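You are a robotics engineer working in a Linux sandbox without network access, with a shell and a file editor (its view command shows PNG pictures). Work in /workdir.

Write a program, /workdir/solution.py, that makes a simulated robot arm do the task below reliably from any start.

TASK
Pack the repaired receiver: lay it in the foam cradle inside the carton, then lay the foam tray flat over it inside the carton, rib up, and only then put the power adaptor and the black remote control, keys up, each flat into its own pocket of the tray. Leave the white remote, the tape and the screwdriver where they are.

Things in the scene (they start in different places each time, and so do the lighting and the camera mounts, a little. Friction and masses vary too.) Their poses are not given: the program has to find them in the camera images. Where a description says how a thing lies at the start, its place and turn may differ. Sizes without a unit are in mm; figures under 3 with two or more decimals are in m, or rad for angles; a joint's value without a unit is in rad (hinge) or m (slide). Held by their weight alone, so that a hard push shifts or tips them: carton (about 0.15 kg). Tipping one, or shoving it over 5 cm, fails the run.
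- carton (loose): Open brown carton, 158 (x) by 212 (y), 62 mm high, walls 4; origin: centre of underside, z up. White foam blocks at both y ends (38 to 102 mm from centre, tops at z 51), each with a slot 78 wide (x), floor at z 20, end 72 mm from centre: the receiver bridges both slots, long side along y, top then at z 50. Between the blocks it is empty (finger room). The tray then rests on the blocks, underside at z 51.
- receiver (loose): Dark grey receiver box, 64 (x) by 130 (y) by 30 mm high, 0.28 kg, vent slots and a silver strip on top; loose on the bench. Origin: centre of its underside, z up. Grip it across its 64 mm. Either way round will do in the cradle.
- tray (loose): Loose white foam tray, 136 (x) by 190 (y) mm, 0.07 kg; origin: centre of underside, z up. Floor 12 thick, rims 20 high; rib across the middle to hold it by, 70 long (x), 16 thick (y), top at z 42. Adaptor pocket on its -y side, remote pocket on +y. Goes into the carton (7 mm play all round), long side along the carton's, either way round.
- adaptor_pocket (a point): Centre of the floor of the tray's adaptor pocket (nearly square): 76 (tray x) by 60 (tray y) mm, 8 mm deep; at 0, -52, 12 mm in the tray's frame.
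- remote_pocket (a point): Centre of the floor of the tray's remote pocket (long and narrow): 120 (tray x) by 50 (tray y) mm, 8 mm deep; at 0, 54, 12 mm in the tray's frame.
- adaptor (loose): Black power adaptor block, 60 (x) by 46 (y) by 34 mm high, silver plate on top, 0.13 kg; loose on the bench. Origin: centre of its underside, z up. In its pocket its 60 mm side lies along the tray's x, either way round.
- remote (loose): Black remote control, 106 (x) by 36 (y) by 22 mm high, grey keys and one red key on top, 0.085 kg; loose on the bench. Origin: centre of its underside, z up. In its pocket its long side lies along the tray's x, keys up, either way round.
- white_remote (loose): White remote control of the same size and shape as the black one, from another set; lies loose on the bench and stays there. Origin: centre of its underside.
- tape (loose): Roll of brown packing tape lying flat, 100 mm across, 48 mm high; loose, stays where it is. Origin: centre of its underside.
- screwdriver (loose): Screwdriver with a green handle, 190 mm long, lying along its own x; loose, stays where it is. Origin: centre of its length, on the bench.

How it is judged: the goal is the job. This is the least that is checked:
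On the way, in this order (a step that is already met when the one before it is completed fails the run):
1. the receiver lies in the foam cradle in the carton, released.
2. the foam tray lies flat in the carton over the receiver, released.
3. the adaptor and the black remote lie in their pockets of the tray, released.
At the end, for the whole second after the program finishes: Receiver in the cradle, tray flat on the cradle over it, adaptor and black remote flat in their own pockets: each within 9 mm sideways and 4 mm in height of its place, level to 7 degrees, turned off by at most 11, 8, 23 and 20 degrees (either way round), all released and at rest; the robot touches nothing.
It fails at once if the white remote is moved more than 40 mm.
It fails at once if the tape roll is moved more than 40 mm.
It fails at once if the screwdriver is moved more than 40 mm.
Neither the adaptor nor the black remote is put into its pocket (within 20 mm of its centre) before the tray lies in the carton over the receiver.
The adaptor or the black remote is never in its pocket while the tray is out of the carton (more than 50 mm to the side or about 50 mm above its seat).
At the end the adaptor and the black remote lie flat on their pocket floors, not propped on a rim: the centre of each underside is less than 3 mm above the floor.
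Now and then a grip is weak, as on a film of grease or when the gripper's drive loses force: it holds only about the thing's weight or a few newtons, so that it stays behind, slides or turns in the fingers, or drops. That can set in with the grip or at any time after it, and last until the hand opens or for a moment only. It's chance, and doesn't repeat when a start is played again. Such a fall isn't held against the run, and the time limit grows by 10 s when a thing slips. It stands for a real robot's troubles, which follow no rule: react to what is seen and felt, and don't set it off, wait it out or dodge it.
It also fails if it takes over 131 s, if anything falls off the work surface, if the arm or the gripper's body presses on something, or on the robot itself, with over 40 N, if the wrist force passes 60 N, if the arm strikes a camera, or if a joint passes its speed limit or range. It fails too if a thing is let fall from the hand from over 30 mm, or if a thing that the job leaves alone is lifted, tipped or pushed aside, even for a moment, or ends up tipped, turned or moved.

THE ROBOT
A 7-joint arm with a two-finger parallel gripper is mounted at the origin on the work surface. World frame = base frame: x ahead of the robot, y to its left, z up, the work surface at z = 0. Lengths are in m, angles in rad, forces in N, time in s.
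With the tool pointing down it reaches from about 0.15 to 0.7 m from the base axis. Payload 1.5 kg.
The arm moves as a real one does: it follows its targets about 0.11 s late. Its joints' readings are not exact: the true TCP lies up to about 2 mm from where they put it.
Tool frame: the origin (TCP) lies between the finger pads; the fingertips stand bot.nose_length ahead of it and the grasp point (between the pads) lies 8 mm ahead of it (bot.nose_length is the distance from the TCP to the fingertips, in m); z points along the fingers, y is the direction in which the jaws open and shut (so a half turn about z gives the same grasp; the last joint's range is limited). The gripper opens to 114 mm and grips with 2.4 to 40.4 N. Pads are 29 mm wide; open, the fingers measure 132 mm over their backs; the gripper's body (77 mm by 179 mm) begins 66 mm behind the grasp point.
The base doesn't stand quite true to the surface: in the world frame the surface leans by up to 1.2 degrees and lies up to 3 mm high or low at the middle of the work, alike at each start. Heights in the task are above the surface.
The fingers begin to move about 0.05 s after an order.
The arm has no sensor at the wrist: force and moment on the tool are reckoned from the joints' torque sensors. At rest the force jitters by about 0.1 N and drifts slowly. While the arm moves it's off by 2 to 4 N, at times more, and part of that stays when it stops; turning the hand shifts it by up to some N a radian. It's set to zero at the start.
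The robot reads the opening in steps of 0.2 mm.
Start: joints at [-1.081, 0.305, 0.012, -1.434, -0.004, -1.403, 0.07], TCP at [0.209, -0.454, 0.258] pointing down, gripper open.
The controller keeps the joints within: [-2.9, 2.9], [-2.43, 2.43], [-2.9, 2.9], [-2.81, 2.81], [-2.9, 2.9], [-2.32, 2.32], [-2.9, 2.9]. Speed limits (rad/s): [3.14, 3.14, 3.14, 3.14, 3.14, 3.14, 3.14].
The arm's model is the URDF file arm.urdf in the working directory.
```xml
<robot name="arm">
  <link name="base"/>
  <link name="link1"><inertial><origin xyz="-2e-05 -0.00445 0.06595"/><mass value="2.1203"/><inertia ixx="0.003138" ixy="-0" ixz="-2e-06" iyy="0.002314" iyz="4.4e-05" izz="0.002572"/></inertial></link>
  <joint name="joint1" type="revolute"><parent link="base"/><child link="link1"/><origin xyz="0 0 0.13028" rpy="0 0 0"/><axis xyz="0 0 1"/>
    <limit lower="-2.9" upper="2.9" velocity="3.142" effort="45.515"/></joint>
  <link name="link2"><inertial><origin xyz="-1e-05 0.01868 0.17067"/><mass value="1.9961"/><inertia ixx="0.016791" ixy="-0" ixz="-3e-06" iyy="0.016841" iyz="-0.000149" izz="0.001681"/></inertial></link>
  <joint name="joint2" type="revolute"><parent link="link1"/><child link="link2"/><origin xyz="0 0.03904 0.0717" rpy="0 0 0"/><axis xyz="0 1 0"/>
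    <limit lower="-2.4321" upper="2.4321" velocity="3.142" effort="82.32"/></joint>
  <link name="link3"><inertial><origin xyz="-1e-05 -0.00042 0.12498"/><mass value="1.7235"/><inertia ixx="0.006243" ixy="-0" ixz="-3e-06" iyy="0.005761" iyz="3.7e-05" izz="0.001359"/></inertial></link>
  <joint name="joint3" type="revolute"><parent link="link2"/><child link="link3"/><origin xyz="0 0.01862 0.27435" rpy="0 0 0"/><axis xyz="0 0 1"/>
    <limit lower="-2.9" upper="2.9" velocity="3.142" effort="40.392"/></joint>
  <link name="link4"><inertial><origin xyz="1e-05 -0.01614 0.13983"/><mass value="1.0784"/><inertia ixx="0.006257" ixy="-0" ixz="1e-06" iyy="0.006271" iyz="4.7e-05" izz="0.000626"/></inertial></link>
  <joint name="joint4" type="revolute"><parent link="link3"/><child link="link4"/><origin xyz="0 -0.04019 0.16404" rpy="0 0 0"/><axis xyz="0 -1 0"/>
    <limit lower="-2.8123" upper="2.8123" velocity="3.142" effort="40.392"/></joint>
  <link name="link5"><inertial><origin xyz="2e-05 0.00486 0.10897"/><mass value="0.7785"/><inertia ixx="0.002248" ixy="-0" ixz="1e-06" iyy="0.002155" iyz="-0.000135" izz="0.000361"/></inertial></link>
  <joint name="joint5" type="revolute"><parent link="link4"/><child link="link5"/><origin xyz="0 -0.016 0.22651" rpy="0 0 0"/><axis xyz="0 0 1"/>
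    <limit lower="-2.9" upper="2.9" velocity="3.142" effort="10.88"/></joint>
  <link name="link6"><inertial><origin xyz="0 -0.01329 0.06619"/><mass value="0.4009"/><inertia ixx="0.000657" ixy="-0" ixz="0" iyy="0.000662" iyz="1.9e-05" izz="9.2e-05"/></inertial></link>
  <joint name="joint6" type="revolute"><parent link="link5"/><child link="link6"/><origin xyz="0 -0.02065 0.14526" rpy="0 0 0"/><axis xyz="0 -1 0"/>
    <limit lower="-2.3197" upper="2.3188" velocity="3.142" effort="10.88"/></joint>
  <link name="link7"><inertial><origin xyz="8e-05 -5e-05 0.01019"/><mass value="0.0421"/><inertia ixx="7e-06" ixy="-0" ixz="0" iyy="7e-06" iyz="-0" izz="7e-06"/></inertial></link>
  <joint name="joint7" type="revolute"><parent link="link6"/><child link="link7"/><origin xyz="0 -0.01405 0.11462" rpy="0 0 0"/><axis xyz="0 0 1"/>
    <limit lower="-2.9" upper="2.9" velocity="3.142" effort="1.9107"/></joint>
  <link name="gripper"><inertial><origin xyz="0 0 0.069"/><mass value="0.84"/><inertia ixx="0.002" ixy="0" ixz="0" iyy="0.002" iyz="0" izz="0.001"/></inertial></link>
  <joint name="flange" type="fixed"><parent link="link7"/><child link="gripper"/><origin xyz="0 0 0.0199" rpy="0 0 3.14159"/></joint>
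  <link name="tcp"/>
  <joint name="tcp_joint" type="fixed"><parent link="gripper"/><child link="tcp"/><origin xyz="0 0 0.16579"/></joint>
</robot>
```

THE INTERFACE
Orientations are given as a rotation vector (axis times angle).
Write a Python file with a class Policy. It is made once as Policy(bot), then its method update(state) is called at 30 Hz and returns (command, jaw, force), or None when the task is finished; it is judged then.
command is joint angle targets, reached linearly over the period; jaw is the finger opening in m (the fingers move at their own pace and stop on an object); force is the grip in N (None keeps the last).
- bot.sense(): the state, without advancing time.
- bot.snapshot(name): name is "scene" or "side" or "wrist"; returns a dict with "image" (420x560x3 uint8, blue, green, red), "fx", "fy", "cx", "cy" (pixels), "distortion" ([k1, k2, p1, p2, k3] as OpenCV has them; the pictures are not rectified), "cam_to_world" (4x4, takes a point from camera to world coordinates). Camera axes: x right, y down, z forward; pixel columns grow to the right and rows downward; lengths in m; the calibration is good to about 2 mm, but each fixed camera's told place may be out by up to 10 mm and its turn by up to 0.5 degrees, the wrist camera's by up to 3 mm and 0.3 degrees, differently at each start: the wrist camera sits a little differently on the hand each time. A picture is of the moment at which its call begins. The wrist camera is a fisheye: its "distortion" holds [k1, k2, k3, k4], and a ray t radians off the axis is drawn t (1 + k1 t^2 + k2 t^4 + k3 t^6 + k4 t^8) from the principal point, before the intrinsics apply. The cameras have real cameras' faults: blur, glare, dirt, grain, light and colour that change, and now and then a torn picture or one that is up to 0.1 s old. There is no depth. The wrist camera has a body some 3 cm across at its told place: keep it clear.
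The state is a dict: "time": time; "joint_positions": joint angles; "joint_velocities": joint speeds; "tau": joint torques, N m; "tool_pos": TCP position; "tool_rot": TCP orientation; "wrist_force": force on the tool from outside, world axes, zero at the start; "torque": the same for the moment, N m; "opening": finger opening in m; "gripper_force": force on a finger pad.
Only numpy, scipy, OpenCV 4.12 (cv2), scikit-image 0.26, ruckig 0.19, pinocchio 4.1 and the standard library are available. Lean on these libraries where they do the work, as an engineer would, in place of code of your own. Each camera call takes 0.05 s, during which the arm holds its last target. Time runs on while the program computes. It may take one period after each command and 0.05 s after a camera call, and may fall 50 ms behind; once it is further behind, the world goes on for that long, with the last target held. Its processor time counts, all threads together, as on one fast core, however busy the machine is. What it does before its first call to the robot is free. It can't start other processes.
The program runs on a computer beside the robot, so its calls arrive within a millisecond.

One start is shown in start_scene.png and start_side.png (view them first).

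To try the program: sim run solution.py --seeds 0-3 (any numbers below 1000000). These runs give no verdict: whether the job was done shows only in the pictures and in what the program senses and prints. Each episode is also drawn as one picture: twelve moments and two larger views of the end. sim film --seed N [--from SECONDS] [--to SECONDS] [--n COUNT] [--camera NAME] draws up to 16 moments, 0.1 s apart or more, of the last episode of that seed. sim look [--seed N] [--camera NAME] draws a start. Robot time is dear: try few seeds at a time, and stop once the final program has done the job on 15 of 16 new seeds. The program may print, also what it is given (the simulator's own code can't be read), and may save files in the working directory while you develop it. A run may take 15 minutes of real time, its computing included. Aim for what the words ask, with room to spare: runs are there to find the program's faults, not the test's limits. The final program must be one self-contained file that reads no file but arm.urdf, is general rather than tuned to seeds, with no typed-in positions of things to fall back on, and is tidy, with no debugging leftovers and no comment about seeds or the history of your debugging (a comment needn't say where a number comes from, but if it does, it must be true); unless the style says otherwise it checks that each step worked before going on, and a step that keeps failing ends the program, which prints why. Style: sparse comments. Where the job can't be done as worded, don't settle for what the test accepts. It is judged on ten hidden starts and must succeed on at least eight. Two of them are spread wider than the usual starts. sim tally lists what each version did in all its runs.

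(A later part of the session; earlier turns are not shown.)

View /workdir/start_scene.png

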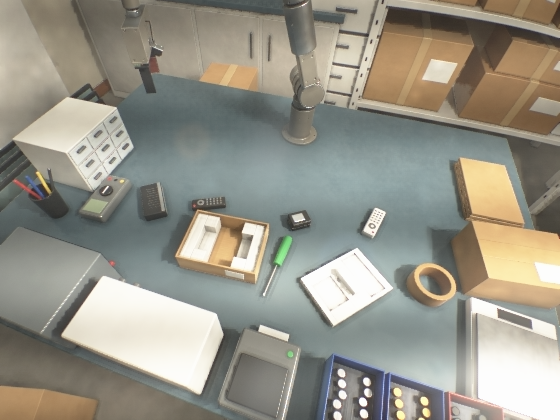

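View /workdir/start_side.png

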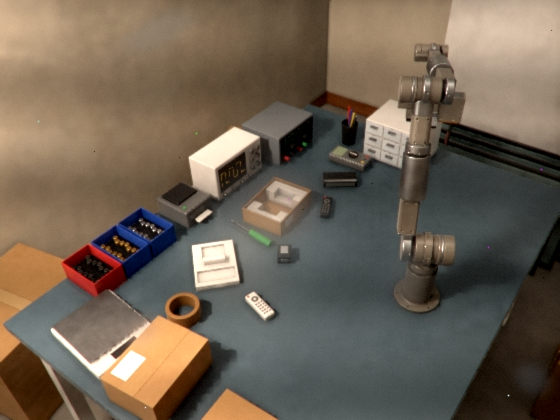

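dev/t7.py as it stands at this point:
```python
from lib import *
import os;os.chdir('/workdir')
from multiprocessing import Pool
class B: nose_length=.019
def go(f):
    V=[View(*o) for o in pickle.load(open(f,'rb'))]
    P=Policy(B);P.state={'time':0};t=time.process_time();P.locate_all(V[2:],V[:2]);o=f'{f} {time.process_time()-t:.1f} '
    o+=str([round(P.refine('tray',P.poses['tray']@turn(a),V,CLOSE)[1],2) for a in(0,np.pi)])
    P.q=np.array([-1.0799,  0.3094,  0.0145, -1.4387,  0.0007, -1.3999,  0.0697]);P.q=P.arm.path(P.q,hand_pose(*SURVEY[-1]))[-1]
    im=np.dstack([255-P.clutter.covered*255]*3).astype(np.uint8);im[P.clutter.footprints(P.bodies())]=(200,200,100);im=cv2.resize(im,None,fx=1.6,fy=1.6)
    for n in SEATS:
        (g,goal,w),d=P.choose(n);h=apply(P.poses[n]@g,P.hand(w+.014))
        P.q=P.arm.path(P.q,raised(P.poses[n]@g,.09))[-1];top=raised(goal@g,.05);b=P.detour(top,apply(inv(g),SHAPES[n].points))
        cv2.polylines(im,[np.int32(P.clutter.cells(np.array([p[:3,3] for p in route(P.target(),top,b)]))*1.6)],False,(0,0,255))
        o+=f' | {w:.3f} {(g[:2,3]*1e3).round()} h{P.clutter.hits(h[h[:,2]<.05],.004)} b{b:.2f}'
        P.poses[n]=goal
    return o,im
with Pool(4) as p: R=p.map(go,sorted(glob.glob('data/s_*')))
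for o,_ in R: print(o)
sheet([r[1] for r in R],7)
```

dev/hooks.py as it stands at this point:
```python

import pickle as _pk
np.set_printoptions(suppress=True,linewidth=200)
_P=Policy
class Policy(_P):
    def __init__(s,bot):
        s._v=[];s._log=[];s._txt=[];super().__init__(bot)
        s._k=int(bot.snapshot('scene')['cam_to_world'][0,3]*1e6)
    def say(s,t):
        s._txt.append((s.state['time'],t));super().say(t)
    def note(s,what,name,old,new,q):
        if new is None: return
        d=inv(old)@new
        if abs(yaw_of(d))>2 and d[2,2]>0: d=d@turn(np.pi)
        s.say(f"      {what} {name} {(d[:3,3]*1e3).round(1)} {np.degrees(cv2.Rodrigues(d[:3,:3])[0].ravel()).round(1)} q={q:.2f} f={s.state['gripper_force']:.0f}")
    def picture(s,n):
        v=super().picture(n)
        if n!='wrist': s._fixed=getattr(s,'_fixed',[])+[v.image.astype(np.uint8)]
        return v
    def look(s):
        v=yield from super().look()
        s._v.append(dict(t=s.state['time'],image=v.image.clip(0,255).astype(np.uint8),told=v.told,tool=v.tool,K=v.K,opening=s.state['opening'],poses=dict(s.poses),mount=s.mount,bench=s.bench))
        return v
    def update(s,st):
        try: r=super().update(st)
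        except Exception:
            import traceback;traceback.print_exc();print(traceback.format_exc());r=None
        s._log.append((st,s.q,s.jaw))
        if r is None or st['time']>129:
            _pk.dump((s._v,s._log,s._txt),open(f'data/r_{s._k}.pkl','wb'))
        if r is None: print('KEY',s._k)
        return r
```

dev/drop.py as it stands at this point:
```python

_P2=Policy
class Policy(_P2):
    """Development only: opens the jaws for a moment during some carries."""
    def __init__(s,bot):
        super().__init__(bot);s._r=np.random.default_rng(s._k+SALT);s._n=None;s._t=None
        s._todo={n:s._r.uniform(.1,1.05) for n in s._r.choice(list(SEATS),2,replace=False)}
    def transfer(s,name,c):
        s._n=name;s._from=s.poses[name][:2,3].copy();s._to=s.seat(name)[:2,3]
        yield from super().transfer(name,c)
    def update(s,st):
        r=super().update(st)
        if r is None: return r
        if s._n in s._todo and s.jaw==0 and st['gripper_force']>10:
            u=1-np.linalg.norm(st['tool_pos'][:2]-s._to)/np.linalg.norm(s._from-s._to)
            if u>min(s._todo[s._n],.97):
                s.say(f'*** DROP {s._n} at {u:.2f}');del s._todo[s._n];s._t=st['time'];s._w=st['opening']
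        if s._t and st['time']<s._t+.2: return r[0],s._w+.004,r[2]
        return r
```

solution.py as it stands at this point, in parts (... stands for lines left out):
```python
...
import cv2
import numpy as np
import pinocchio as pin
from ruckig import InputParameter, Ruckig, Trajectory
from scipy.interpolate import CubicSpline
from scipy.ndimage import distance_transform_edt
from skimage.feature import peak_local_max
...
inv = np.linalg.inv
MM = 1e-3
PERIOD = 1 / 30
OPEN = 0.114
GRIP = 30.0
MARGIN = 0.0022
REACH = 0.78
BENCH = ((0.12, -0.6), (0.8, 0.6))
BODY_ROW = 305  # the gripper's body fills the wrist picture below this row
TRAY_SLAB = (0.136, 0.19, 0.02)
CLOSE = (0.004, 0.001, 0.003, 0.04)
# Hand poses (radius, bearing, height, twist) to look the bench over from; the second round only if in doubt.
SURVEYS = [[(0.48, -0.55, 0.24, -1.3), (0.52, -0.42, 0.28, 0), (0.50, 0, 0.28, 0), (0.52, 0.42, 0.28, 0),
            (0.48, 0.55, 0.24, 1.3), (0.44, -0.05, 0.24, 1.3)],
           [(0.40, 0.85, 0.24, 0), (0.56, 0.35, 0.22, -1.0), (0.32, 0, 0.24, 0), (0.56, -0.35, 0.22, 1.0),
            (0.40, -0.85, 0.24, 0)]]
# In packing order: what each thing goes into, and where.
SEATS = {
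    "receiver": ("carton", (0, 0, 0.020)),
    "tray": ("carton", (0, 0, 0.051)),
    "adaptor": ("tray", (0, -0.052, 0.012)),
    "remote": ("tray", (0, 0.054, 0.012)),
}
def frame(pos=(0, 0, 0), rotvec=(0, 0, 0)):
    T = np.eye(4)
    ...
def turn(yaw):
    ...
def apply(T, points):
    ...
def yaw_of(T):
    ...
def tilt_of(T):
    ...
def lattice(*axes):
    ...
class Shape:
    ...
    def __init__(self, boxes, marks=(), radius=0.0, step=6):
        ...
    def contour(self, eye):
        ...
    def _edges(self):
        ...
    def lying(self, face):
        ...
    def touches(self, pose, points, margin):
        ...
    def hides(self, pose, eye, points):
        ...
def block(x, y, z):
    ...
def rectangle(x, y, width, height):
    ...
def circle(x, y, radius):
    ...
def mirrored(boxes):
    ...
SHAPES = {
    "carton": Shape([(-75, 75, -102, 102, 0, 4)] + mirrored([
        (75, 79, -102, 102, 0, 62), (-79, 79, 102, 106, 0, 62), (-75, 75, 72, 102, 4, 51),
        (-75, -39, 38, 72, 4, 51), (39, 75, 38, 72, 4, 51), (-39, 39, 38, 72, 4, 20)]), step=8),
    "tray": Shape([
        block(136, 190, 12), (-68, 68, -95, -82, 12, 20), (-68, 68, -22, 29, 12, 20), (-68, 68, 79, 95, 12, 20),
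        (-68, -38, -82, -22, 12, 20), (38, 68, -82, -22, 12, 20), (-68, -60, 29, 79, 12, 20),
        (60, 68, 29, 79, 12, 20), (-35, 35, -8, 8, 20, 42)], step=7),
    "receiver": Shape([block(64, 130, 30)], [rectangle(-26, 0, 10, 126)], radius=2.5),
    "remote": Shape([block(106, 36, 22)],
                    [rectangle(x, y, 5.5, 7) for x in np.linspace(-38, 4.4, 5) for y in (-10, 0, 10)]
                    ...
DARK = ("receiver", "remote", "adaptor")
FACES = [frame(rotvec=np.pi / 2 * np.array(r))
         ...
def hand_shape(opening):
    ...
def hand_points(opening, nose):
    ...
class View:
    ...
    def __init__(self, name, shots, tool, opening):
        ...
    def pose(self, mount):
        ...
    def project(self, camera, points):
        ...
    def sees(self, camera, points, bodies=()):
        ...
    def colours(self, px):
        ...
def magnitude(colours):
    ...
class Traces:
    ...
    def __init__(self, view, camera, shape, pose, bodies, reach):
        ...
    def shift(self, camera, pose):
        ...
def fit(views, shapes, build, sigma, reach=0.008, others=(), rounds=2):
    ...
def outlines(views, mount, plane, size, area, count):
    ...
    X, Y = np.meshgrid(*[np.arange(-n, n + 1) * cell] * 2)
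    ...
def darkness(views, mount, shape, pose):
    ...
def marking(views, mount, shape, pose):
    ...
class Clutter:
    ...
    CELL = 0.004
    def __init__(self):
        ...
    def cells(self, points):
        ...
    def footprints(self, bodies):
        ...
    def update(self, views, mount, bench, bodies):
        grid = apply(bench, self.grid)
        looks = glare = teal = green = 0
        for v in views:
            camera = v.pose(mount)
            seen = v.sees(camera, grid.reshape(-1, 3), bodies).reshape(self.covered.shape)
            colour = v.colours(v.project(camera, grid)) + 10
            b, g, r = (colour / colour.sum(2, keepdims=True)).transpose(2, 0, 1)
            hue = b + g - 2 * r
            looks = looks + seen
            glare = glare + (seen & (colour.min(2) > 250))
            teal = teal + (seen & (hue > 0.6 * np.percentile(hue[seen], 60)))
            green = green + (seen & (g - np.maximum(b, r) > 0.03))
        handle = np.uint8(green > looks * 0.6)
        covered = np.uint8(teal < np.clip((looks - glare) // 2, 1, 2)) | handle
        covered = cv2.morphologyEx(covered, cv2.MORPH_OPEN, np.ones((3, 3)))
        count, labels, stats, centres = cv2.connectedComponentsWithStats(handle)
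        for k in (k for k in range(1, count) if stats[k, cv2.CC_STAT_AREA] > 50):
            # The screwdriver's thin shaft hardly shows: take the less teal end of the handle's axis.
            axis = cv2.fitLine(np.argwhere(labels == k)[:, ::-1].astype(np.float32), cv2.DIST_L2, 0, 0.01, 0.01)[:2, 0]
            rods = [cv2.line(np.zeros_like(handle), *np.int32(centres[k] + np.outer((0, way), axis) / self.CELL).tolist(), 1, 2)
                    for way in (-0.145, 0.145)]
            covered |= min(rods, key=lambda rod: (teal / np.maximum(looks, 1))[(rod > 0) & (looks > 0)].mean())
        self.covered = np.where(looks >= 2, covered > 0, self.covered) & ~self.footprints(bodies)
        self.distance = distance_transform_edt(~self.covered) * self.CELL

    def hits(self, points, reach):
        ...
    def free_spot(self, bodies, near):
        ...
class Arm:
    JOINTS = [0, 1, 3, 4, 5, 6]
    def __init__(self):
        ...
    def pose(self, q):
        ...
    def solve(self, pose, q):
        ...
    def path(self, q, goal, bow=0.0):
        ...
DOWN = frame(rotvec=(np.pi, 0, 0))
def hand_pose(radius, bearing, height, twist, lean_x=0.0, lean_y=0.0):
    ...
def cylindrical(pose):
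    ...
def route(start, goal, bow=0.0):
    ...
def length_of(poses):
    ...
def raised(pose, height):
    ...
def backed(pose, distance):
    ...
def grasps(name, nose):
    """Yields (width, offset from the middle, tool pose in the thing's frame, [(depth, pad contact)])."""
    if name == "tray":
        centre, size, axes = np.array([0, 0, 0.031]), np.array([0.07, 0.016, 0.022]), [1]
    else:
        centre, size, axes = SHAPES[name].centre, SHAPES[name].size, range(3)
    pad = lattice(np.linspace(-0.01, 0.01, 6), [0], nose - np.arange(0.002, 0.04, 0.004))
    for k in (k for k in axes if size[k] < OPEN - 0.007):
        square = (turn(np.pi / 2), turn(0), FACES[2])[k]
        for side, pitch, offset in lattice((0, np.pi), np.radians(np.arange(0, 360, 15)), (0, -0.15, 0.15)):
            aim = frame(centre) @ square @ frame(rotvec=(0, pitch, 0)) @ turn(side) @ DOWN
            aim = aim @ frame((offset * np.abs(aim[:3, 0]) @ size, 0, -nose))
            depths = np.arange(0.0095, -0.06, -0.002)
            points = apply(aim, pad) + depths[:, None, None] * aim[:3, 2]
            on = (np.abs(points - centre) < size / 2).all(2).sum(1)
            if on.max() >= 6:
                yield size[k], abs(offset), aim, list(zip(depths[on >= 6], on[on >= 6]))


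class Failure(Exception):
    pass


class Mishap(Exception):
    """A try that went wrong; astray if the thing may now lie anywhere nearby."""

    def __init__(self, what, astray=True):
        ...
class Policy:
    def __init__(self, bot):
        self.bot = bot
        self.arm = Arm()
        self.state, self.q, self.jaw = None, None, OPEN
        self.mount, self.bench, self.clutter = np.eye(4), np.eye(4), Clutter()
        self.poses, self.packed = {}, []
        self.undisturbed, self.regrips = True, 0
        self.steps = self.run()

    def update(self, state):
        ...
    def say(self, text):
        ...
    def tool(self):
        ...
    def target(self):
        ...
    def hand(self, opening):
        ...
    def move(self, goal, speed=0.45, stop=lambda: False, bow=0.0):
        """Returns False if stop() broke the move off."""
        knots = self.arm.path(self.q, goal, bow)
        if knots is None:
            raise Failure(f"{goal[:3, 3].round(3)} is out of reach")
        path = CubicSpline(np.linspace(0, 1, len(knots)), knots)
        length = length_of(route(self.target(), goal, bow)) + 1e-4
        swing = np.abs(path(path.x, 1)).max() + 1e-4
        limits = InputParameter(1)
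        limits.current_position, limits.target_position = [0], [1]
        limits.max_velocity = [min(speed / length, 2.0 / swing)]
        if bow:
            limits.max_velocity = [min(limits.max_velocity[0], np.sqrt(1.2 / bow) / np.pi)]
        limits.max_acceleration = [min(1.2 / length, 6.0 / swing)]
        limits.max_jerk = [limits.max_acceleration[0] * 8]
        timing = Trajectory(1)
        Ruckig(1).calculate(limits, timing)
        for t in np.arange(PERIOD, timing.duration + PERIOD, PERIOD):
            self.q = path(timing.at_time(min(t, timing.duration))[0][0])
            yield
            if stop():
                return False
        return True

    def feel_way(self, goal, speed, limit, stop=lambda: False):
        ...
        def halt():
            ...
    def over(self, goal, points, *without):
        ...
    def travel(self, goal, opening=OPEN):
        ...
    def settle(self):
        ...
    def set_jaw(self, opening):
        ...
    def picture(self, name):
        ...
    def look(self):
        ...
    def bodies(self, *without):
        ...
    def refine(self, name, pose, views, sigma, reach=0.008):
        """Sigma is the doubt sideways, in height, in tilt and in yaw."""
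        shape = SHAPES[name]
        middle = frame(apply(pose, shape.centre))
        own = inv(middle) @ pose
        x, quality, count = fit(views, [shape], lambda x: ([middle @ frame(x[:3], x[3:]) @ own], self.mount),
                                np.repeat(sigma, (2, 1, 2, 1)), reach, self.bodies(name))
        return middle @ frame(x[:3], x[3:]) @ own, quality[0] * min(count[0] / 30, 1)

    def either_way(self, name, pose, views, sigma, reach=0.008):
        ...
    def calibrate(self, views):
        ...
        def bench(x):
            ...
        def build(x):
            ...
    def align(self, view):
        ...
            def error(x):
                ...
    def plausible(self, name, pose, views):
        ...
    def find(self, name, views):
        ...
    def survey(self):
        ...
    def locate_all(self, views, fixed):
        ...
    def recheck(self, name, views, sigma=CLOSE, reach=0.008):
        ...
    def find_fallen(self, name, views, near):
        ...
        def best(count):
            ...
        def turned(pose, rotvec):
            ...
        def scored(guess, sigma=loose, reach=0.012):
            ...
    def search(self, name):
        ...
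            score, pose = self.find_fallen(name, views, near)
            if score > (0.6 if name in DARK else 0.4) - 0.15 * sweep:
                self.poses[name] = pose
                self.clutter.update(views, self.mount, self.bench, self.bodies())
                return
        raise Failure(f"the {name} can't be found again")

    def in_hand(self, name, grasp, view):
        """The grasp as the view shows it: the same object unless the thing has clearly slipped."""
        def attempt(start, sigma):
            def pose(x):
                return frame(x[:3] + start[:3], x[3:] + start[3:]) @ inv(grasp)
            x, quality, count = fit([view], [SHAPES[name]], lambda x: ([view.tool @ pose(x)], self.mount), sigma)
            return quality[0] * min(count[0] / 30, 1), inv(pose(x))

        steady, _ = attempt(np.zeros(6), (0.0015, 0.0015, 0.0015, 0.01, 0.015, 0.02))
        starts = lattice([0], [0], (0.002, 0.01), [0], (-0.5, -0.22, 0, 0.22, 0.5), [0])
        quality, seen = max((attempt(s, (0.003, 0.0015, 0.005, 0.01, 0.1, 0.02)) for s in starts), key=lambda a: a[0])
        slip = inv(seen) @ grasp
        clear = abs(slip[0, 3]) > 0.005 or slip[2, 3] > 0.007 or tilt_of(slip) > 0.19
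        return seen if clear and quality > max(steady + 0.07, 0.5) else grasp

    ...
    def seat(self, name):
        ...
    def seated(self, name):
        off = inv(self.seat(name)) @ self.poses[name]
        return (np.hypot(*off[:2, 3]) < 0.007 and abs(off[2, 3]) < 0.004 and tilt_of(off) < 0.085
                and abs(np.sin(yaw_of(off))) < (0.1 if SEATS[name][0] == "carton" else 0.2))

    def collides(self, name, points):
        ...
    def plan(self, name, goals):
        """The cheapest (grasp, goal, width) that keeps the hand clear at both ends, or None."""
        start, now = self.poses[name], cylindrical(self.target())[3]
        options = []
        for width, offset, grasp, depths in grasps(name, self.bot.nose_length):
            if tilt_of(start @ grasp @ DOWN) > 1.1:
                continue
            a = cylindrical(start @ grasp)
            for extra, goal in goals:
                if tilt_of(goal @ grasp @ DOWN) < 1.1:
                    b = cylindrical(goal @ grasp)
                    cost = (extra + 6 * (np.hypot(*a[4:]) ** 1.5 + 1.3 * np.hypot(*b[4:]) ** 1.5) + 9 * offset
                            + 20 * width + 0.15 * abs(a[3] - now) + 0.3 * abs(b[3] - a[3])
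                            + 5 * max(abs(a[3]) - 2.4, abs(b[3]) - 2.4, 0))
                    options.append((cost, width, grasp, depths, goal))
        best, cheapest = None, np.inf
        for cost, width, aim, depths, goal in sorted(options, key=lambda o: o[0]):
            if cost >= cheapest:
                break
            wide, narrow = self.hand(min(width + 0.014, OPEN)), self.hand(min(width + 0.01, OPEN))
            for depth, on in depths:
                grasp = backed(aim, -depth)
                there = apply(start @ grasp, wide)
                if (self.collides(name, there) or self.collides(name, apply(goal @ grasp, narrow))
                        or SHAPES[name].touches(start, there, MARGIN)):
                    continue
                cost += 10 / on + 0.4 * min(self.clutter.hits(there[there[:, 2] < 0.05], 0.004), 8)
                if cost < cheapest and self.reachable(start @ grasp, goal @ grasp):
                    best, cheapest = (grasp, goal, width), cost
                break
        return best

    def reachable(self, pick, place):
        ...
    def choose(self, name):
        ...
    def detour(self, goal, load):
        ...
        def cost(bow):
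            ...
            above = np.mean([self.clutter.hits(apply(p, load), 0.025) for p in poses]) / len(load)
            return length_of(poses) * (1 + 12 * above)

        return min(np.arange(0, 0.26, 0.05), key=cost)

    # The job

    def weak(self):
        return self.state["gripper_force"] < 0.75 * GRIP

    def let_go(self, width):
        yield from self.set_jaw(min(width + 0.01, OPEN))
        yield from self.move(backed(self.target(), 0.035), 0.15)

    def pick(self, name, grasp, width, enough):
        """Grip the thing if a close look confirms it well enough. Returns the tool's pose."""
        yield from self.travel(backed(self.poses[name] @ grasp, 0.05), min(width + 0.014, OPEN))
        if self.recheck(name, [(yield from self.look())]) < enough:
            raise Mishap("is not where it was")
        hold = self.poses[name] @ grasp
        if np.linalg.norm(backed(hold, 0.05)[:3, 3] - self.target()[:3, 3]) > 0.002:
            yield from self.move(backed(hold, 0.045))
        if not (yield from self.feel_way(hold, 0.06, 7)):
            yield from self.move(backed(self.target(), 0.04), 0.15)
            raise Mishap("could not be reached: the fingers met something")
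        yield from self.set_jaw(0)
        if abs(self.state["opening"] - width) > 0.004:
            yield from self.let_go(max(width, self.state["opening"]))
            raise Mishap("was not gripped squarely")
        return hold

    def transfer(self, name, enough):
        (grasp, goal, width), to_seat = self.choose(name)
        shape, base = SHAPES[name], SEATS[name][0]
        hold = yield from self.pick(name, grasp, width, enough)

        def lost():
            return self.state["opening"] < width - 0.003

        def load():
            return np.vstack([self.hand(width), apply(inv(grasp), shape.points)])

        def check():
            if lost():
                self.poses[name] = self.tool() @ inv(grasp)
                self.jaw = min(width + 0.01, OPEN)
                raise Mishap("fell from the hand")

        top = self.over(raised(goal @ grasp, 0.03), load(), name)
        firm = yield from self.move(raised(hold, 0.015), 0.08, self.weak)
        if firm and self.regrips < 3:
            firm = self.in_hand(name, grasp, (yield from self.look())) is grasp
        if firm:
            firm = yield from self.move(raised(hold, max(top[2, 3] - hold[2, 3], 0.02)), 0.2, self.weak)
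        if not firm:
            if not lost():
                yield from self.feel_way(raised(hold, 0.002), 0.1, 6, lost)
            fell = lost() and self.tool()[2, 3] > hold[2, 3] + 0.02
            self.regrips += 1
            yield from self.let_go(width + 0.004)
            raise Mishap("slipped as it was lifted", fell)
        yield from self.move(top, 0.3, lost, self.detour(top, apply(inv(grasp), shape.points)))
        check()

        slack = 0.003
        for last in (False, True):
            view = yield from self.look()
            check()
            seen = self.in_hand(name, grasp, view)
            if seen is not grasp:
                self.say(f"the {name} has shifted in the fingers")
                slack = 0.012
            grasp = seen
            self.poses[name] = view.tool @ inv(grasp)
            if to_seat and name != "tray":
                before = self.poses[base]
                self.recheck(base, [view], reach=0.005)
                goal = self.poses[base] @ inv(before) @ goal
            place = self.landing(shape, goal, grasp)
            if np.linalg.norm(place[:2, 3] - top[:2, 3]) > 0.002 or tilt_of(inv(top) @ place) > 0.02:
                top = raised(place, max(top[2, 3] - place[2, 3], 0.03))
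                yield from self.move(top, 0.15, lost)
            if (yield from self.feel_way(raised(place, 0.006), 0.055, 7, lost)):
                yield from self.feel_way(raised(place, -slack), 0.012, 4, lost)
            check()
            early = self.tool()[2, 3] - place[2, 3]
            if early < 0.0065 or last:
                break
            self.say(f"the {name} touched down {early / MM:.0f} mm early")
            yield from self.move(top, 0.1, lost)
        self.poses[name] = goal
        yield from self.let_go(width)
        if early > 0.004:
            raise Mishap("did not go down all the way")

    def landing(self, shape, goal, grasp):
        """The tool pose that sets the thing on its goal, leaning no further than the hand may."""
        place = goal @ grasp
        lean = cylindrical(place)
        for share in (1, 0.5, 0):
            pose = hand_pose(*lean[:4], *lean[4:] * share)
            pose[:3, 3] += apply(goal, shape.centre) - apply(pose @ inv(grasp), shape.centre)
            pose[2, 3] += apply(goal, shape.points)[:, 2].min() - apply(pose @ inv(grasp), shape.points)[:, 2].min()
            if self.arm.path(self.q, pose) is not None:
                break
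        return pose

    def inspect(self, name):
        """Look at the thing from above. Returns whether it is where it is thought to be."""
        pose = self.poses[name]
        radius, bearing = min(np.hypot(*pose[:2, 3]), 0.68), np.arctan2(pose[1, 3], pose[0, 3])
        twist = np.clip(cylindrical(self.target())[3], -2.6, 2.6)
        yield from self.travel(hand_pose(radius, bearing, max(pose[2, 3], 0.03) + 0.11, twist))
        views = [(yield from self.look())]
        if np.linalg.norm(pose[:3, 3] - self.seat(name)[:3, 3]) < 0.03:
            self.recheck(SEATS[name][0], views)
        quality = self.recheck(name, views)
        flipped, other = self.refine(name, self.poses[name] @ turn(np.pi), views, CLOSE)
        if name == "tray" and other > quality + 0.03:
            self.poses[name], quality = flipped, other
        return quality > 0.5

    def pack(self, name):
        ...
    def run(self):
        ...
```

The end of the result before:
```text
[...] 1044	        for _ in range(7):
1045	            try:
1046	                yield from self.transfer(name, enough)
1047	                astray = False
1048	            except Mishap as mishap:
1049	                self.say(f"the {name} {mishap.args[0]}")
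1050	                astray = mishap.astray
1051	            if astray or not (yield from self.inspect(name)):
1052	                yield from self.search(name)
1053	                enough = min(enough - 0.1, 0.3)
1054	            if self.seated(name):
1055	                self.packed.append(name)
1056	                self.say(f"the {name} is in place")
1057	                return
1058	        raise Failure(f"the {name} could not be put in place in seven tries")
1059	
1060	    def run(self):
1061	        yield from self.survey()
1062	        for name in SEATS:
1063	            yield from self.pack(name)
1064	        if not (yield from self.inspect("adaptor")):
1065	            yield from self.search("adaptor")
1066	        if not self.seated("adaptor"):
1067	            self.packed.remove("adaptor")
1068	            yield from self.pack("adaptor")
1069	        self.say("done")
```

```bash
cd /workdir; python3 - <<'E'
s=open('solution.py').read()
def rep(a,b):
    global s
    assert a in s,a
    s=s.replace(a,b)
i=s.index('    def weak(self):');j=s.index('    def landing(')
s=s[:i]+'''    def weak(self):
        return self.state["gripper_force"] < 0.75 * GRIP

    def lost(self):
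        return self.state["opening"] < self.width - 0.003

    def check_held(self, name):
        self.poses[name] = self.tool() @ inv(self.grasp)
        if self.lost():
            self.jaw = min(self.width + 0.01, OPEN)
            raise Mishap("fell from the hand")

    def let_go(self, opening):
        yield from self.set_jaw(min(opening, OPEN))
        yield from self.move(backed(self.target(), 0.035), 0.15)

    def pick(self, name, enough):
        """Grip the thing if a close look confirms it well enough."""
        yield from self.travel(backed(self.poses[name] @ self.grasp, 0.05), min(self.width + 0.014, OPEN))
        if self.recheck(name, [(yield from self.look())]) < enough:
            raise Mishap("is not where it was")
        hold = self.poses[name] @ self.grasp
        if np.linalg.norm(backed(hold, 0.05)[:3, 3] - self.target()[:3, 3]) > 0.002:
            yield from self.move(backed(hold, 0.045))
        if not (yield from self.feel_way(hold, 0.06, 7)):
            yield from self.move(backed(self.target(), 0.04), 0.15)
            raise Mishap("could not be reached: the fingers met something")
        yield from self.set_jaw(0)
        if abs(self.state["opening"] - self.width) > 0.004:
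            yield from self.let_go(max(self.width, self.state["opening"]) + 0.01)
            raise Mishap("was not gripped squarely")

    def lift(self, name, height):
        """Raise the hand to height, or put the thing back if the grip fails on the way."""
        hold = self.target()
        firm = yield from self.move(raised(hold, 0.015), 0.08, self.weak)
        if firm and self.regrips < 3:
            firm = self.shifted_grasp(name, (yield from self.look())) is None
        if firm and (yield from self.move(raised(hold, max(height - hold[2, 3], 0.02)), 0.2, self.weak)):
            return
        if not self.lost():
            yield from self.feel_way(raised(hold, 0.002), 0.1, 6, self.lost)
        fell = self.lost() and self.tool()[2, 3] > hold[2, 3] + 0.02
        self.regrips += 1
        yield from self.let_go(self.width + 0.014)
        raise Mishap("was not held firmly on lifting", fell)

    def set_down(self, name, goal, base):
        """Lower the thing onto goal, which moves with base if a last look corrects that."""
        top, slack = self.target(), 0.003
        for last in (False, True):
            view = yield from self.look()
            shifted = self.shifted_grasp(name, view)
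            if shifted is not None:
                self.say(f"the {name} has shifted in the fingers")
                self.grasp, slack = shifted, 0.012
            self.check_held(name)
            if base:
                before = self.poses[base]
                self.recheck(base, [view], reach=0.005)
                goal = self.poses[base] @ inv(before) @ goal
            place = self.landing(SHAPES[name], goal)
            if np.linalg.norm(place[:2, 3] - top[:2, 3]) > 0.002 or tilt_of(inv(top) @ place) > 0.02:
                top = raised(place, max(top[2, 3] - place[2, 3], 0.03))
                yield from self.move(top, 0.15, self.lost)
            if (yield from self.feel_way(raised(place, 0.006), 0.055, 7, self.lost)):
                yield from self.feel_way(raised(place, -slack), 0.012, 4, self.lost)
            self.check_held(name)
            early = self.tool()[2, 3] - place[2, 3]
            if early < 0.0065 or last:
                break
            self.say(f"the {name} touched down {early / MM:.0f} mm early")
            yield from self.move(top, 0.1, self.lost)
        self.poses[name] = goal
        yield from self.let_go(self.width + 0.01)
        if early > 0.004:
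            raise Mishap("did not go down all the way")

    def transfer(self, name, enough):
        (self.grasp, goal, self.width), to_seat = self.choose(name)
        yield from self.pick(name, enough)
        load = apply(inv(self.grasp), SHAPES[name].points)
        top = self.over(raised(goal @ self.grasp, 0.03), np.vstack([self.hand(self.width), load]), name)
        yield from self.lift(name, top[2, 3])
        yield from self.move(top, 0.3, self.lost, self.detour(top, load))
        self.check_held(name)
        # A held tray hides the carton.
        yield from self.set_down(name, goal, SEATS[name][0] if to_seat and name != "tray" else None)

'''+s[j:]
i=s.index('    def landing(');j=s.index('    def inspect(')
s=s[:i]+s[j:]
rep('''    # The job
''','''    def landing(self, shape, goal):
        """The tool pose that sets the held thing on goal, leaning no further than the arm can."""
        full = cylindrical(goal @ self.grasp)
        for share in (1, 0.5, 0):
            pose = hand_pose(*full[:4], *full[4:] * share)
            held = pose @ inv(self.grasp)
            pose[:2, 3] += (apply(goal, shape.centre) - apply(held, shape.centre))[:2]
            pose[2, 3] += apply(goal, shape.points)[:, 2].min() - apply(held, shape.points)[:, 2].min()
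            if self.arm.path(self.q, pose) is not None:
                break
        return pose

    # The job
''')
rep('''    def in_hand(self, name, grasp, view):
        """The grasp as the view shows it: the same object unless the thing has clearly slipped."""''','''    def shifted_grasp(self, name, view):
        """The grasp as the view shows it if the thing has clearly slipped in the fingers, else None."""''')
rep("x[3:] + start[3:]) @ inv(grasp)","x[3:] + start[3:]) @ inv(self.grasp)")
rep("slip = inv(seen) @ grasp","slip = inv(seen) @ self.grasp")
rep("max(steady + 0.07, 0.5) else grasp","max(steady + 0.07, 0.5) else None")
rep("        self.undisturbed, self.regrips = True, 0\n","        self.grasp, self.width = None, None  # the tool's pose in the held thing's frame; the thing's width\n        self.undisturbed, self.regrips = True, 0\n")
rep('''        return (np.hypot(*off[:2, 3]) < 0.007 and abs(off[2, 3]) < 0.004 and tilt_of(off) < 0.085
                and abs(np.sin(yaw_of(off))) < (0.1 if SEATS[name][0] == "carton" else 0.2))
''','''        corners = np.abs(off[:2, 3]) + SHAPES[name].size[1::-1] / 2 * abs(np.sin(yaw_of(off)))
        return corners.max() < 0.007 and np.hypot(*off[:2, 3]) < 0.007 and abs(off[2, 3]) < 0.004 and tilt_of(off) < 0.085
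''')
rep('''                cost += 10 / on + 0.4 * min(self.clutter.hits(there[there[:, 2] < 0.05], 0.004), 8)
''','''                low, high = (self.clutter.hits(there[there[:, 2] < z], 0.004) for z in (0.05, 0.18))
                cost += 10 / on + 0.4 * min(low, 8) + 0.1 * min(high, 8)
''')
rep('''        flipped, other = self.refine(name, self.poses[name] @ turn(np.pi), views, CLOSE)
        if name == "tray" and other > quality + 0.03:
            self.poses[name], quality = flipped, other
''','''        if name == "tray":
            flipped, other = self.refine(name, self.poses[name] @ turn(np.pi), views, CLOSE)
            if other > quality + 0.03:
                self.poses[name], quality = flipped, other
''')
rep('''            axis = cv2.fitLine(np.argwhere(labels == k)[:, ::-1].astype(np.float32), cv2.DIST_L2, 0, 0.01, 0.01)[:2, 0]
            rods = [cv2.line(np.zeros_like(handle), *np.int32(centres[k] + np.outer((0, way), axis) / self.CELL).tolist(), 1, 2)
                    for way in (-0.145, 0.145)]
''','''            axis = cv2.fitLine(cv2.findNonZero(np.uint8(labels == k)), cv2.DIST_L2, 0, 0.01, 0.01)[:2, 0]
            ends = [np.int32(centres[k] + np.outer((0, way), axis) / self.CELL).tolist() for way in (-0.145, 0.145)]
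            rods = [cv2.line(np.zeros_like(handle), a, b, 1, 2) for a, b in ends]
''')
rep('''        limits.max_velocity = [min(speed / length, 2.0 / swing)]
        if bow:
            limits.max_velocity = [min(limits.max_velocity[0], np.sqrt(1.2 / bow) / np.pi)]
''','''        limits.max_velocity = [min(speed / length, 2.0 / swing, np.sqrt(1.2 / (bow + 1e-9)) / np.pi)]
''')
rep("CLOSE = (0.004, 0.001, 0.003, 0.04)","CLOSE = (0.004, 0.001, 0.003, 0.04)  # doubt of a known pose: sideways, height, tilt, yaw")
rep('''        """Sigma is the doubt sideways, in height, in tilt and in yaw."""
''','')
rep("        return corners.max() < 0.007 and np.hypot(*off[:2, 3]) < 0.007 and abs","        return max(*corners, np.hypot(*off[:2, 3])) < 0.007 and abs")
rep("class Failure(Exception):\n    pass","class Failure(Exception):\n    \"\"\"Ends the program.\"\"\"")
open('solution.py','w').write(s)
h=open('dev/hooks.py').read()
i=h.index('    def note(');j=h.index('    def look(')
h=h[:i]+'''    def note(s,what,name,old,new,q):
        d=inv(old)@new
        if abs(yaw_of(d))>2 and d[2,2]>0: d=d@turn(np.pi)
        s.say(f"      {what} {name} {(d[:3,3]*1e3).round(1)} {np.degrees(cv2.Rodrigues(d[:3,:3])[0].ravel()).round(1)} q={q:.2f}")
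    def recheck(s,n,*a,**k):
        o=s.poses[n];q=super().recheck(n,*a,**k);s.note('recheck',n,o,s.poses[n],q);return q
    def find_fallen(s,n,*a):
        q,p=super().find_fallen(n,*a);s.note('search',n,s.seat(n),p,q);return q,p
    def seated(s,n):
        r=super().seated(n)
        if r: s.note('RESULT',n,s.seat(n),s.poses[n],0)
        return r
    def shifted_grasp(s,n,v):
        g=super().shifted_grasp(n,v)
        if g is not None: s.note('SHIFT',n,g,s.grasp,0)
        return g
    def choose(s,n):
        (g,goal,w),d=r=super().choose(n)
        if tilt_of(g@DOWN)>.1 or not d or np.abs(g[:2,3]).max()>1e-3 or w>.1: s.say(f"      plan {n} seat={d} w={w:.3f} {(g[:3,3]*1e3).round()} tilt={tilt_of(g@DOWN):.2f}")
        return r
'''+h[j:]
open('dev/hooks.py','w').write(h)
d=open('dev/drop.py').read()
d=d.replace("s._t=st['time'];s._w=st['opening']","s._t=st['time'];s._w=st['opening'];s._d=s._r.choice([.2,.2,.05]);s.say(f'*** pulse {s._d}')").replace("s._t+.2:","s._t+s._d:")
open('dev/drop.py','w').write(d)
E
cat > dev/mk.sh <<'E'
cd /workdir; cat solution.py dev/hooks.py > dev/run.py; (cat dev/run.py; echo SALT=1; cat dev/drop.py) > dev/rundrop.py
E
sh dev/mk.sh; awk 'length>120' solution.py; (cd dev; OPENBLAS_NUM_THREADS=1 python3 t7.py | cut -c1-22,60-200); sim run dev/rundrop.py --seeds 15-22 > out.txt; grep -v -e recheck -e "in place" -e printed -e drawn out.txt
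```

```text
seed 15: stopped at 131.01 s: out of time (131.01 s, 13.61 s of it while the program computed)
  peaks (forces smoothed over 0.04 s; joint_speed as a share of its limit): {'wrist_N': 15.27, 'joint_speed': 0.67}
     17.8 s        SHIFT receiver [-0.7  0.4  7.4] [-0.   3.4 -0.2] q=0.00
     19.1 s  the receiver was not held firmly on lifting
     31.2 s        RESULT receiver [ 1.5 -0.7  0.2] [ 0.  -0.   0.6] q=0.00
     38.3 s  *** DROP tray at 0.55
     38.3 s  *** pulse 0.2
     38.7 s  the tray fell from the hand
     42.8 s        search tray [ 72.1 140.3  -7.6] [-23.5  -3.8  -0.9] q=0.38
     46.5 s        search tray [ 72.2 153.9 -11. ] [-24.5   0.1  -1.7] q=0.75
     58.0 s        RESULT tray [ 0.8 -0.7 -0.3] [ 0.1 -0.   0.6] q=0.00
     69.8 s        RESULT adaptor [ 0.8  0.7 -0.5] [ 0.  -0.   0.2] q=0.00
     76.1 s  *** DROP remote at 0.26
     76.1 s  *** pulse 0.2
     76.5 s  the remote fell from the hand
     80.6 s        search remote [-168.7  -91.9  -44.4] [82.1 32.2 33.7] q=0.69
     80.6 s        plan remote seat=False w=0.106 [  0. -22.  24.] tilt=1.05
     87.8 s  the remote was not gripped squarely
     93.1 s        search remote [-169.1 -113.5  -57.6] [  46.  -112.1  -95.5] q=0.84
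     93.1 s        plan remote seat=False w=0.022 [ 0. 24. 11.] tilt=1.57
     97.8 s  the remote could not be reached: the fingers met something
    102.8 s        search remote [-170.1 -115.1  -59.4] [  41.2 -109.7  -95.6] q=0.86
    102.8 s        plan remote seat=False w=0.022 [ 0. 24. 11.] tilt=1.57
    107.8 s  the remote could not be reached: the fingers met something
    112.7 s        search remote [-170.5 -117.3  -59.3] [  40.3 -110.4  -95.9] q=0.86
    112.7 s        plan remote seat=False w=0.022 [ 0. 26. 11.] tilt=1.57
    118.5 s  the remote could not be reached: the fingers met something
    123.4 s        search remote [-170.3 -119.   -58.3] [  44.  -111.2  -99.7] q=0.85
    123.4 s        plan remote seat=False w=0.022 [ 0. 24. 11.] tilt=1.57
    128.4 s  the remote could not be reached: the fingers met something
seed 16: ran (94.87 s, 7.05 s of it while the program computed)
  peaks (forces smoothed over 0.04 s; joint_speed as a share of its limit): {'wrist_N': 5.62, 'joint_speed': 0.66}
     25.3 s        RESULT receiver [-1.1 -0.  -0.4] [-0.   0.   0.1] q=0.00
     31.5 s  *** DROP tray at 0.22
     31.5 s  *** pulse 0.2
     31.9 s  the tray fell from the hand
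     36.0 s        search tray [ 65.6 350.3 -37.3] [-4.9 10.7 47.5] q=0.78
     41.8 s  the tray was not held firmly on lifting
     52.7 s        RESULT tray [ 0.9  0.3 -0.4] [ 0.  -0.   0.8] q=0.00
     59.6 s  *** DROP adaptor at 0.28
     59.6 s  *** pulse 0.2
     60.0 s  the adaptor fell from the hand
     64.1 s        search adaptor [ -31.4 -304.8  -63.6] [-0.   0.1 55.6] q=1.24
     75.0 s  the adaptor did not go down all the way
     79.2 s        search adaptor [ 0.2 -0.5 -1.4] [0.1 0.2 0.8] q=1.22
     79.2 s        RESULT adaptor [ 0.2 -0.5 -1.4] [0.1 0.2 0.8] q=0.00
     92.4 s        RESULT remote [ 0.1 -0.7 -0.5] [-0.   0.   0.4] q=0.00
     93.6 s        RESULT adaptor [ 0.1 -0.1 -1.3] [0.1 0.2 1.1] q=0.00
     93.6 s  done
    KEY 952564
seed 17: stopped at 141.01 s: out of time (141.01 s, 17.49 s of it while the program computed)
  peaks (forces smoothed over 0.04 s; joint_speed as a share of its limit): {'wrist_N': 8.69, 'joint_speed': 0.66}
     17.6 s  the receiver was not held firmly on lifting
     23.5 s  the receiver was not held firmly on lifting
     31.2 s  *** DROP receiver at 0.80
     31.2 s  *** pulse 0.2
     32.0 s        SHIFT receiver [ 2.8  1.3 11.3] [0.  0.5 0.7] q=0.00
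     32.0 s  the receiver has shifted in the fingers
     32.0 s  the receiver fell from the hand
     36.3 s        search receiver [ 0.1 -0.2  0.4] [ 0.   0.  -1.2] q=1.21
     36.3 s        RESULT receiver [ 0.1 -0.2  0.4] [ 0.   0.  -1.2] q=0.00
     47.9 s  the tray did not go down all the way
     52.4 s        search tray [ 0.5 -0.9 -0.9] [-0.1  0.   0.5] q=0.82
     52.4 s        RESULT tray [ 0.5 -0.9 -0.9] [-0.1  0.   0.5] q=0.00
     60.5 s  *** DROP adaptor at 0.47
     60.5 s  *** pulse 0.2
     60.9 s  the adaptor fell from the hand
     64.9 s        search adaptor [-102.3 -126.   -41.3] [ -13.8 -120.3  120.3] q=0.94
     64.9 s        plan adaptor seat=True w=0.060 [ -0. -10.  34.] tilt=0.52
     69.8 s  the adaptor could not be reached: the fingers met something
     75.2 s        search adaptor [-105.5 -153.6  -47.5] [-89.1  -6.6   3.3] q=0.90
     75.2 s        plan adaptor seat=True w=0.060 [ 0. 26. 32.] tilt=1.05
     83.6 s        SHIFT adaptor [-5.7 -1.3  9.3] [ 0.2 31.8 -0.4] q=0.00
     83.6 s  the adaptor has shifted in the fingers
     92.8 s        search adaptor [ -3.7 -24.5  24.5] [-96.3   3.3   3.3] q=0.77
     92.8 s        plan adaptor seat=False w=0.060 [  0. -15.  26.] tilt=1.05
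    102.9 s        SHIFT adaptor [-3.8 -0.7  7.6] [ 0.2 -1.4 -1. ] q=0.00
    102.9 s  the adaptor has shifted in the fingers
    105.7 s  the adaptor touched down 14 mm early
    110.8 s  the adaptor did not go down all the way
    116.2 s        search adaptor [-295.6 -144.8  -35.6] [89.7  0.5  0.2] q=0.87
    116.2 s        plan adaptor seat=True w=0.060 [-0. 17. 34.] tilt=0.79
    121.6 s        SHIFT adaptor [-5.5  0.3  7. ] [ 0.1 15.8 -0.4] q=0.00
    123.0 s  the adaptor was not held firmly on lifting
    125.3 s        plan adaptor seat=True w=0.060 [-0. 17. 34.] tilt=0.79
    130.6 s        SHIFT adaptor [-5.1  0.1  6.7] [ 0.  15.7 -0.1] q=0.00
    134.1 s  the adaptor was not held firmly on lifting
    139.7 s        plan adaptor seat=True w=0.060 [-0. 17. 34.] tilt=0.79
seed 18: ran (106.44 s, 5.41 s of it while the program computed)
  peaks (forces smoothed over 0.04 s; joint_speed as a share of its limit): {'wrist_N': 4.64, 'joint_speed': 0.67}
     23.9 s        RESULT receiver [ 0.6 -0.1  0.1] [ 0.  -0.1  0.5] q=0.00
     30.2 s  *** DROP tray at 0.35
     30.2 s  *** pulse 0.2
     30.5 s  the tray fell from the hand
     34.9 s        search tray [  51.9 -272.3  -37.4] [-7.6 -1.3 20.4] q=0.83
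     46.0 s        RESULT tray [-0.  -0.6 -0.3] [-0.  -0.1  0.4] q=0.00
     51.3 s  the adaptor was not held firmly on lifting
     56.3 s        SHIFT adaptor [-7.2 -0.5 10.7] [ 0.1 -1.5 -0.4] q=0.00
     57.7 s  the adaptor was not held firmly on lifting
     62.6 s        SHIFT adaptor [-5.1 -1.7  8.3] [ 0.1 -1.  -0. ] q=0.00
     64.0 s  the adaptor was not held firmly on lifting
     75.7 s        RESULT adaptor [-0.   2.6 -0.7] [-0.   0.   0.7] q=0.00
     82.1 s  *** DROP remote at 0.32
     82.1 s  *** pulse 0.05
     82.3 s  the remote fell from the hand
     87.1 s        search remote [ 75.3  85.  -64.4] [ 0.1  0.  17. ] q=1.14
     87.1 s        plan remote seat=True w=0.106 [ 0. -5. 30.] tilt=0.00
     92.5 s  the remote was not held firmly on lifting
     94.0 s        plan remote seat=True w=0.106 [ 0. -5. 30.] tilt=0.00
    103.9 s        RESULT remote [ 0.8  1.1 -0.6] [ 0.  -0.   0.4] q=0.00
    105.1 s        RESULT adaptor [ 1.   3.  -0.5] [-0.  -0.   0.8] q=0.00
    105.1 s  done
    KEY 939863
seed 19: ran (89.38 s, 5.6 s of it while the program computed)
  peaks (forces smoothed over 0.04 s; joint_speed as a share of its limit): {'wrist_N': 4.16, 'joint_speed': 0.66}
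     21.2 s  *** DROP receiver at 0.77
     21.2 s  *** pulse 0.2
     21.6 s  the receiver fell from the hand
     26.0 s        search receiver [  9.1 -22.9  12.9] [-24.2 -16.4  56.6] q=1.13
     26.0 s        plan receiver seat=True w=0.064 [ 0.  5. 23.] tilt=0.52
     39.0 s        RESULT receiver [-1.   0.2 -1. ] [ 0.  -0.   0.4] q=0.00
     51.1 s        RESULT tray [-0.7  0.1 -0.7] [-0.  -0.   0.6] q=0.00
     59.2 s        SHIFT adaptor [ 1.5 -1.   4.1] [  0.  -11.4  -0.1] q=0.00
     59.2 s  the adaptor has shifted in the fingers
     63.7 s        RESULT adaptor [ 0.1 -2.1 -1.2] [-0.  -0.   0.8] q=0.00
     70.5 s  *** DROP remote at 0.79
     70.5 s  *** pulse 0.05
     70.7 s  the remote fell from the hand
     75.4 s        search remote [ 9.7 -2.2  3.7] [-1.1 -7.1  1.5] q=1.14
     87.0 s        RESULT remote [-0.2 -0.4  0. ] [ 0.  -0.   0.7] q=0.00
     88.1 s        RESULT adaptor [-0.3 -0.7 -1.1] [-0.  -0.   0.6] q=0.00
     88.1 s  done
    KEY 954957
seed 20: ran (68.93 s, 4.95 s of it while the program computed)
  peaks (forces smoothed over 0.04 s; joint_speed as a share of its limit): {'wrist_N': 5.15, 'joint_speed': 0.66}
     19.2 s  *** DROP receiver at 0.98
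     19.2 s  *** pulse 0.05
     19.9 s        SHIFT receiver [ 1.1  1.8 18.8] [ -0.  -18.2   0.7] q=0.00
     19.9 s  the receiver has shifted in the fingers
     19.9 s  the receiver fell from the hand
     24.0 s        search receiver [-2.1 -2.7 -2.1] [ 0.  -0.  -0.8] q=1.22
     24.0 s        RESULT receiver [-2.1 -2.7 -2.1] [ 0.  -0.  -0.8] q=0.00
     36.0 s        RESULT tray [-0.  -0.4 -0.1] [ 0.1 -0.   0.5] q=0.00
     48.3 s        RESULT adaptor [-1.2 -0.7 -0.6] [0.  0.  0.8] q=0.00
     53.2 s  the remote was not held firmly on lifting
     60.2 s  *** DROP remote at 0.85
     60.2 s  *** pulse 0.2
     61.1 s  the remote fell from the hand
     65.5 s        search remote [ 5.1  3.7 -3.3] [ 0.1  0.  -1.3] q=1.28
     65.5 s        RESULT remote [ 5.1  3.7 -3.3] [ 0.1  0.  -1.3] q=0.00
     67.6 s        RESULT adaptor [-1.1 -1.1 -0.9] [0.  0.  0.6] q=0.00
     67.6 s  done
    KEY 938072
seed 21: ran (120.82 s, 7.99 s of it while the program computed)
  peaks (forces smoothed over 0.04 s; joint_speed as a share of its limit): {'wrist_N': 4.87, 'joint_speed': 0.66}
    Traceback (most recent call last):
      File "/workdir/dev/rundrop.py", line 1106, in update
        try: r=super().update(st)
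               ~~~~~~~~~~~~~~^^^^
      File "/workdir/dev/rundrop.py", line 551, in update
        next(self.steps)
        ~~~~^^^^^^^^^^^^
      File "/workdir/dev/rundrop.py", line 1066, in run
        yield from self.search("adaptor")
      File "/workdir/dev/rundrop.py", line 816, in search
        self.poses[other] = change @ self.poses[other]
                                     ~~~~~~~~~~^^^^^^^
    KeyError: 'adaptor'
     25.0 s        RESULT receiver [-1.3  2.1 -0.6] [-0.  0. -0.] q=0.00
     36.9 s        RESULT tray [-1.   0.7 -0.5] [-0.   0.   0.5] q=0.00
     43.4 s  *** DROP adaptor at 0.80
     43.4 s  *** pulse 0.2
     44.3 s        SHIFT adaptor [ 0.4 -0.9 22.5] [-0.   9.3  0. ] q=0.00
     44.3 s  the adaptor has shifted in the fingers
     44.3 s  the adaptor fell from the hand
     48.6 s        search adaptor [ 5.3  1.6 -3.7] [-0.1 -0.  -4.4] q=1.24
     59.6 s        RESULT adaptor [ 1.7  0.5 -0.6] [ 0.  -0.   0.3] q=0.00
     67.8 s  *** DROP remote at 0.86
     67.8 s  *** pulse 0.2
     68.7 s  the remote fell from the hand
     73.0 s        search remote [ 2.1 15.8 25.8] [ -21.1 -116.1  115.9] q=0.78
     73.0 s        plan remote seat=True w=0.106 [  0. -14.  33.] tilt=0.79
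     80.7 s  the remote was not gripped squarely
     86.2 s        search remote [40.4  4.2 -2.9] [0.  0.1 1.8] q=1.15
     95.5 s  the remote did not go down all the way
     99.8 s        search remote [-1.9  2.   2.4] [2.  7.7 2.7] q=1.08
    108.5 s  the remote did not go down all the way
    113.1 s        search remote [0.9 2.2 1.9] [0.  0.2 1.9] q=1.08
    113.1 s        RESULT remote [0.9 2.2 1.9] [0.  0.2 1.9] q=0.00
    Traceback (most recent call last):
      File "/workdir/dev/rundrop.py", line 1106, in update
        try: r=super().update(st)
               ~~~~~~~~~~~~~~^^^^
      File "/workdir/dev/rundrop.py", line 551, in update
        next(self.steps)
        ~~~~^^^^^^^^^^^^
      File "/workdir/dev/rundrop.py", line 1066, in run
        yield from self.search("adaptor")
      File "/workdir/dev/rundrop.py", line 816, in search
        self.poses[other] = change @ self.poses[other]
                                     ~~~~~~~~~~^^^^^^^
    KeyError: 'adaptor'
    
    KEY 926747
seed 22: ran (71.93 s, 5.32 s of it while the program computed)
  peaks (forces smoothed over 0.04 s; joint_speed as a share of its limit): {'wrist_N': 4.29, 'joint_speed': 0.66}
     25.0 s        RESULT receiver [-0.4  1.1  0.3] [-0.1  0.  -0.1] q=0.00
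     34.7 s        RESULT tray [-0.8  1.  -0.4] [-0.  -0.   0.5] q=0.00
     40.8 s  *** DROP adaptor at 0.67
     40.8 s  *** pulse 0.2
     41.6 s  the adaptor fell from the hand
     45.8 s        search adaptor [-3.7 -2.6 -2.8] [0.1 0.  7.7] q=1.18
     45.8 s        RESULT adaptor [-3.7 -2.6 -2.8] [0.1 0.  7.7] q=0.00
     53.5 s  *** DROP remote at 0.82
     53.5 s  *** pulse 0.05
     54.3 s  the remote fell from the hand
     58.8 s        search remote [-6.6  5.4 -3.6] [ 0.2  0.  -1.3] q=1.27
     69.5 s        RESULT remote [-1.  -1.   0.2] [-0.   0.   0.2] q=0.00
     70.6 s        RESULT adaptor [-2.1 -2.4 -3. ] [0.1 0.  7.9] q=0.00
     70.6 s  done
    KEY 937140
8 run
multiprocessing.pool.RemoteTraceback: 
"""
Traceback (most recent call last):
  File "/workdir/dev/t7.py", line 9, in go
    P.q=np.array([-1.0799,  0.3094,  0.0145, -1.4387,  0.0007, -1.3999,  0.0697]);P.q=P.arm.path(P.q,hand_pose(*SURVEY[-1]))[-1]
                                                                                                                ^^^^^^
NameError: name 'SURVEY' is not defined. Did you mean: 'SURVEYS'?
"""

The above exception was the direct cause of the following exception:

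Traceback (most recent call last):
  File "/workdir/dev/t7.py", line 18, in <module>
    with Pool(4) as p: R=p.map(go,sorted(glob.glob('data/s_*')))
                         ~~~~~^^^^^^^^^^^^^^^^^^^^^^^^^^^^^^^^^^
NameError: name 'SURVEY' is not defined
```

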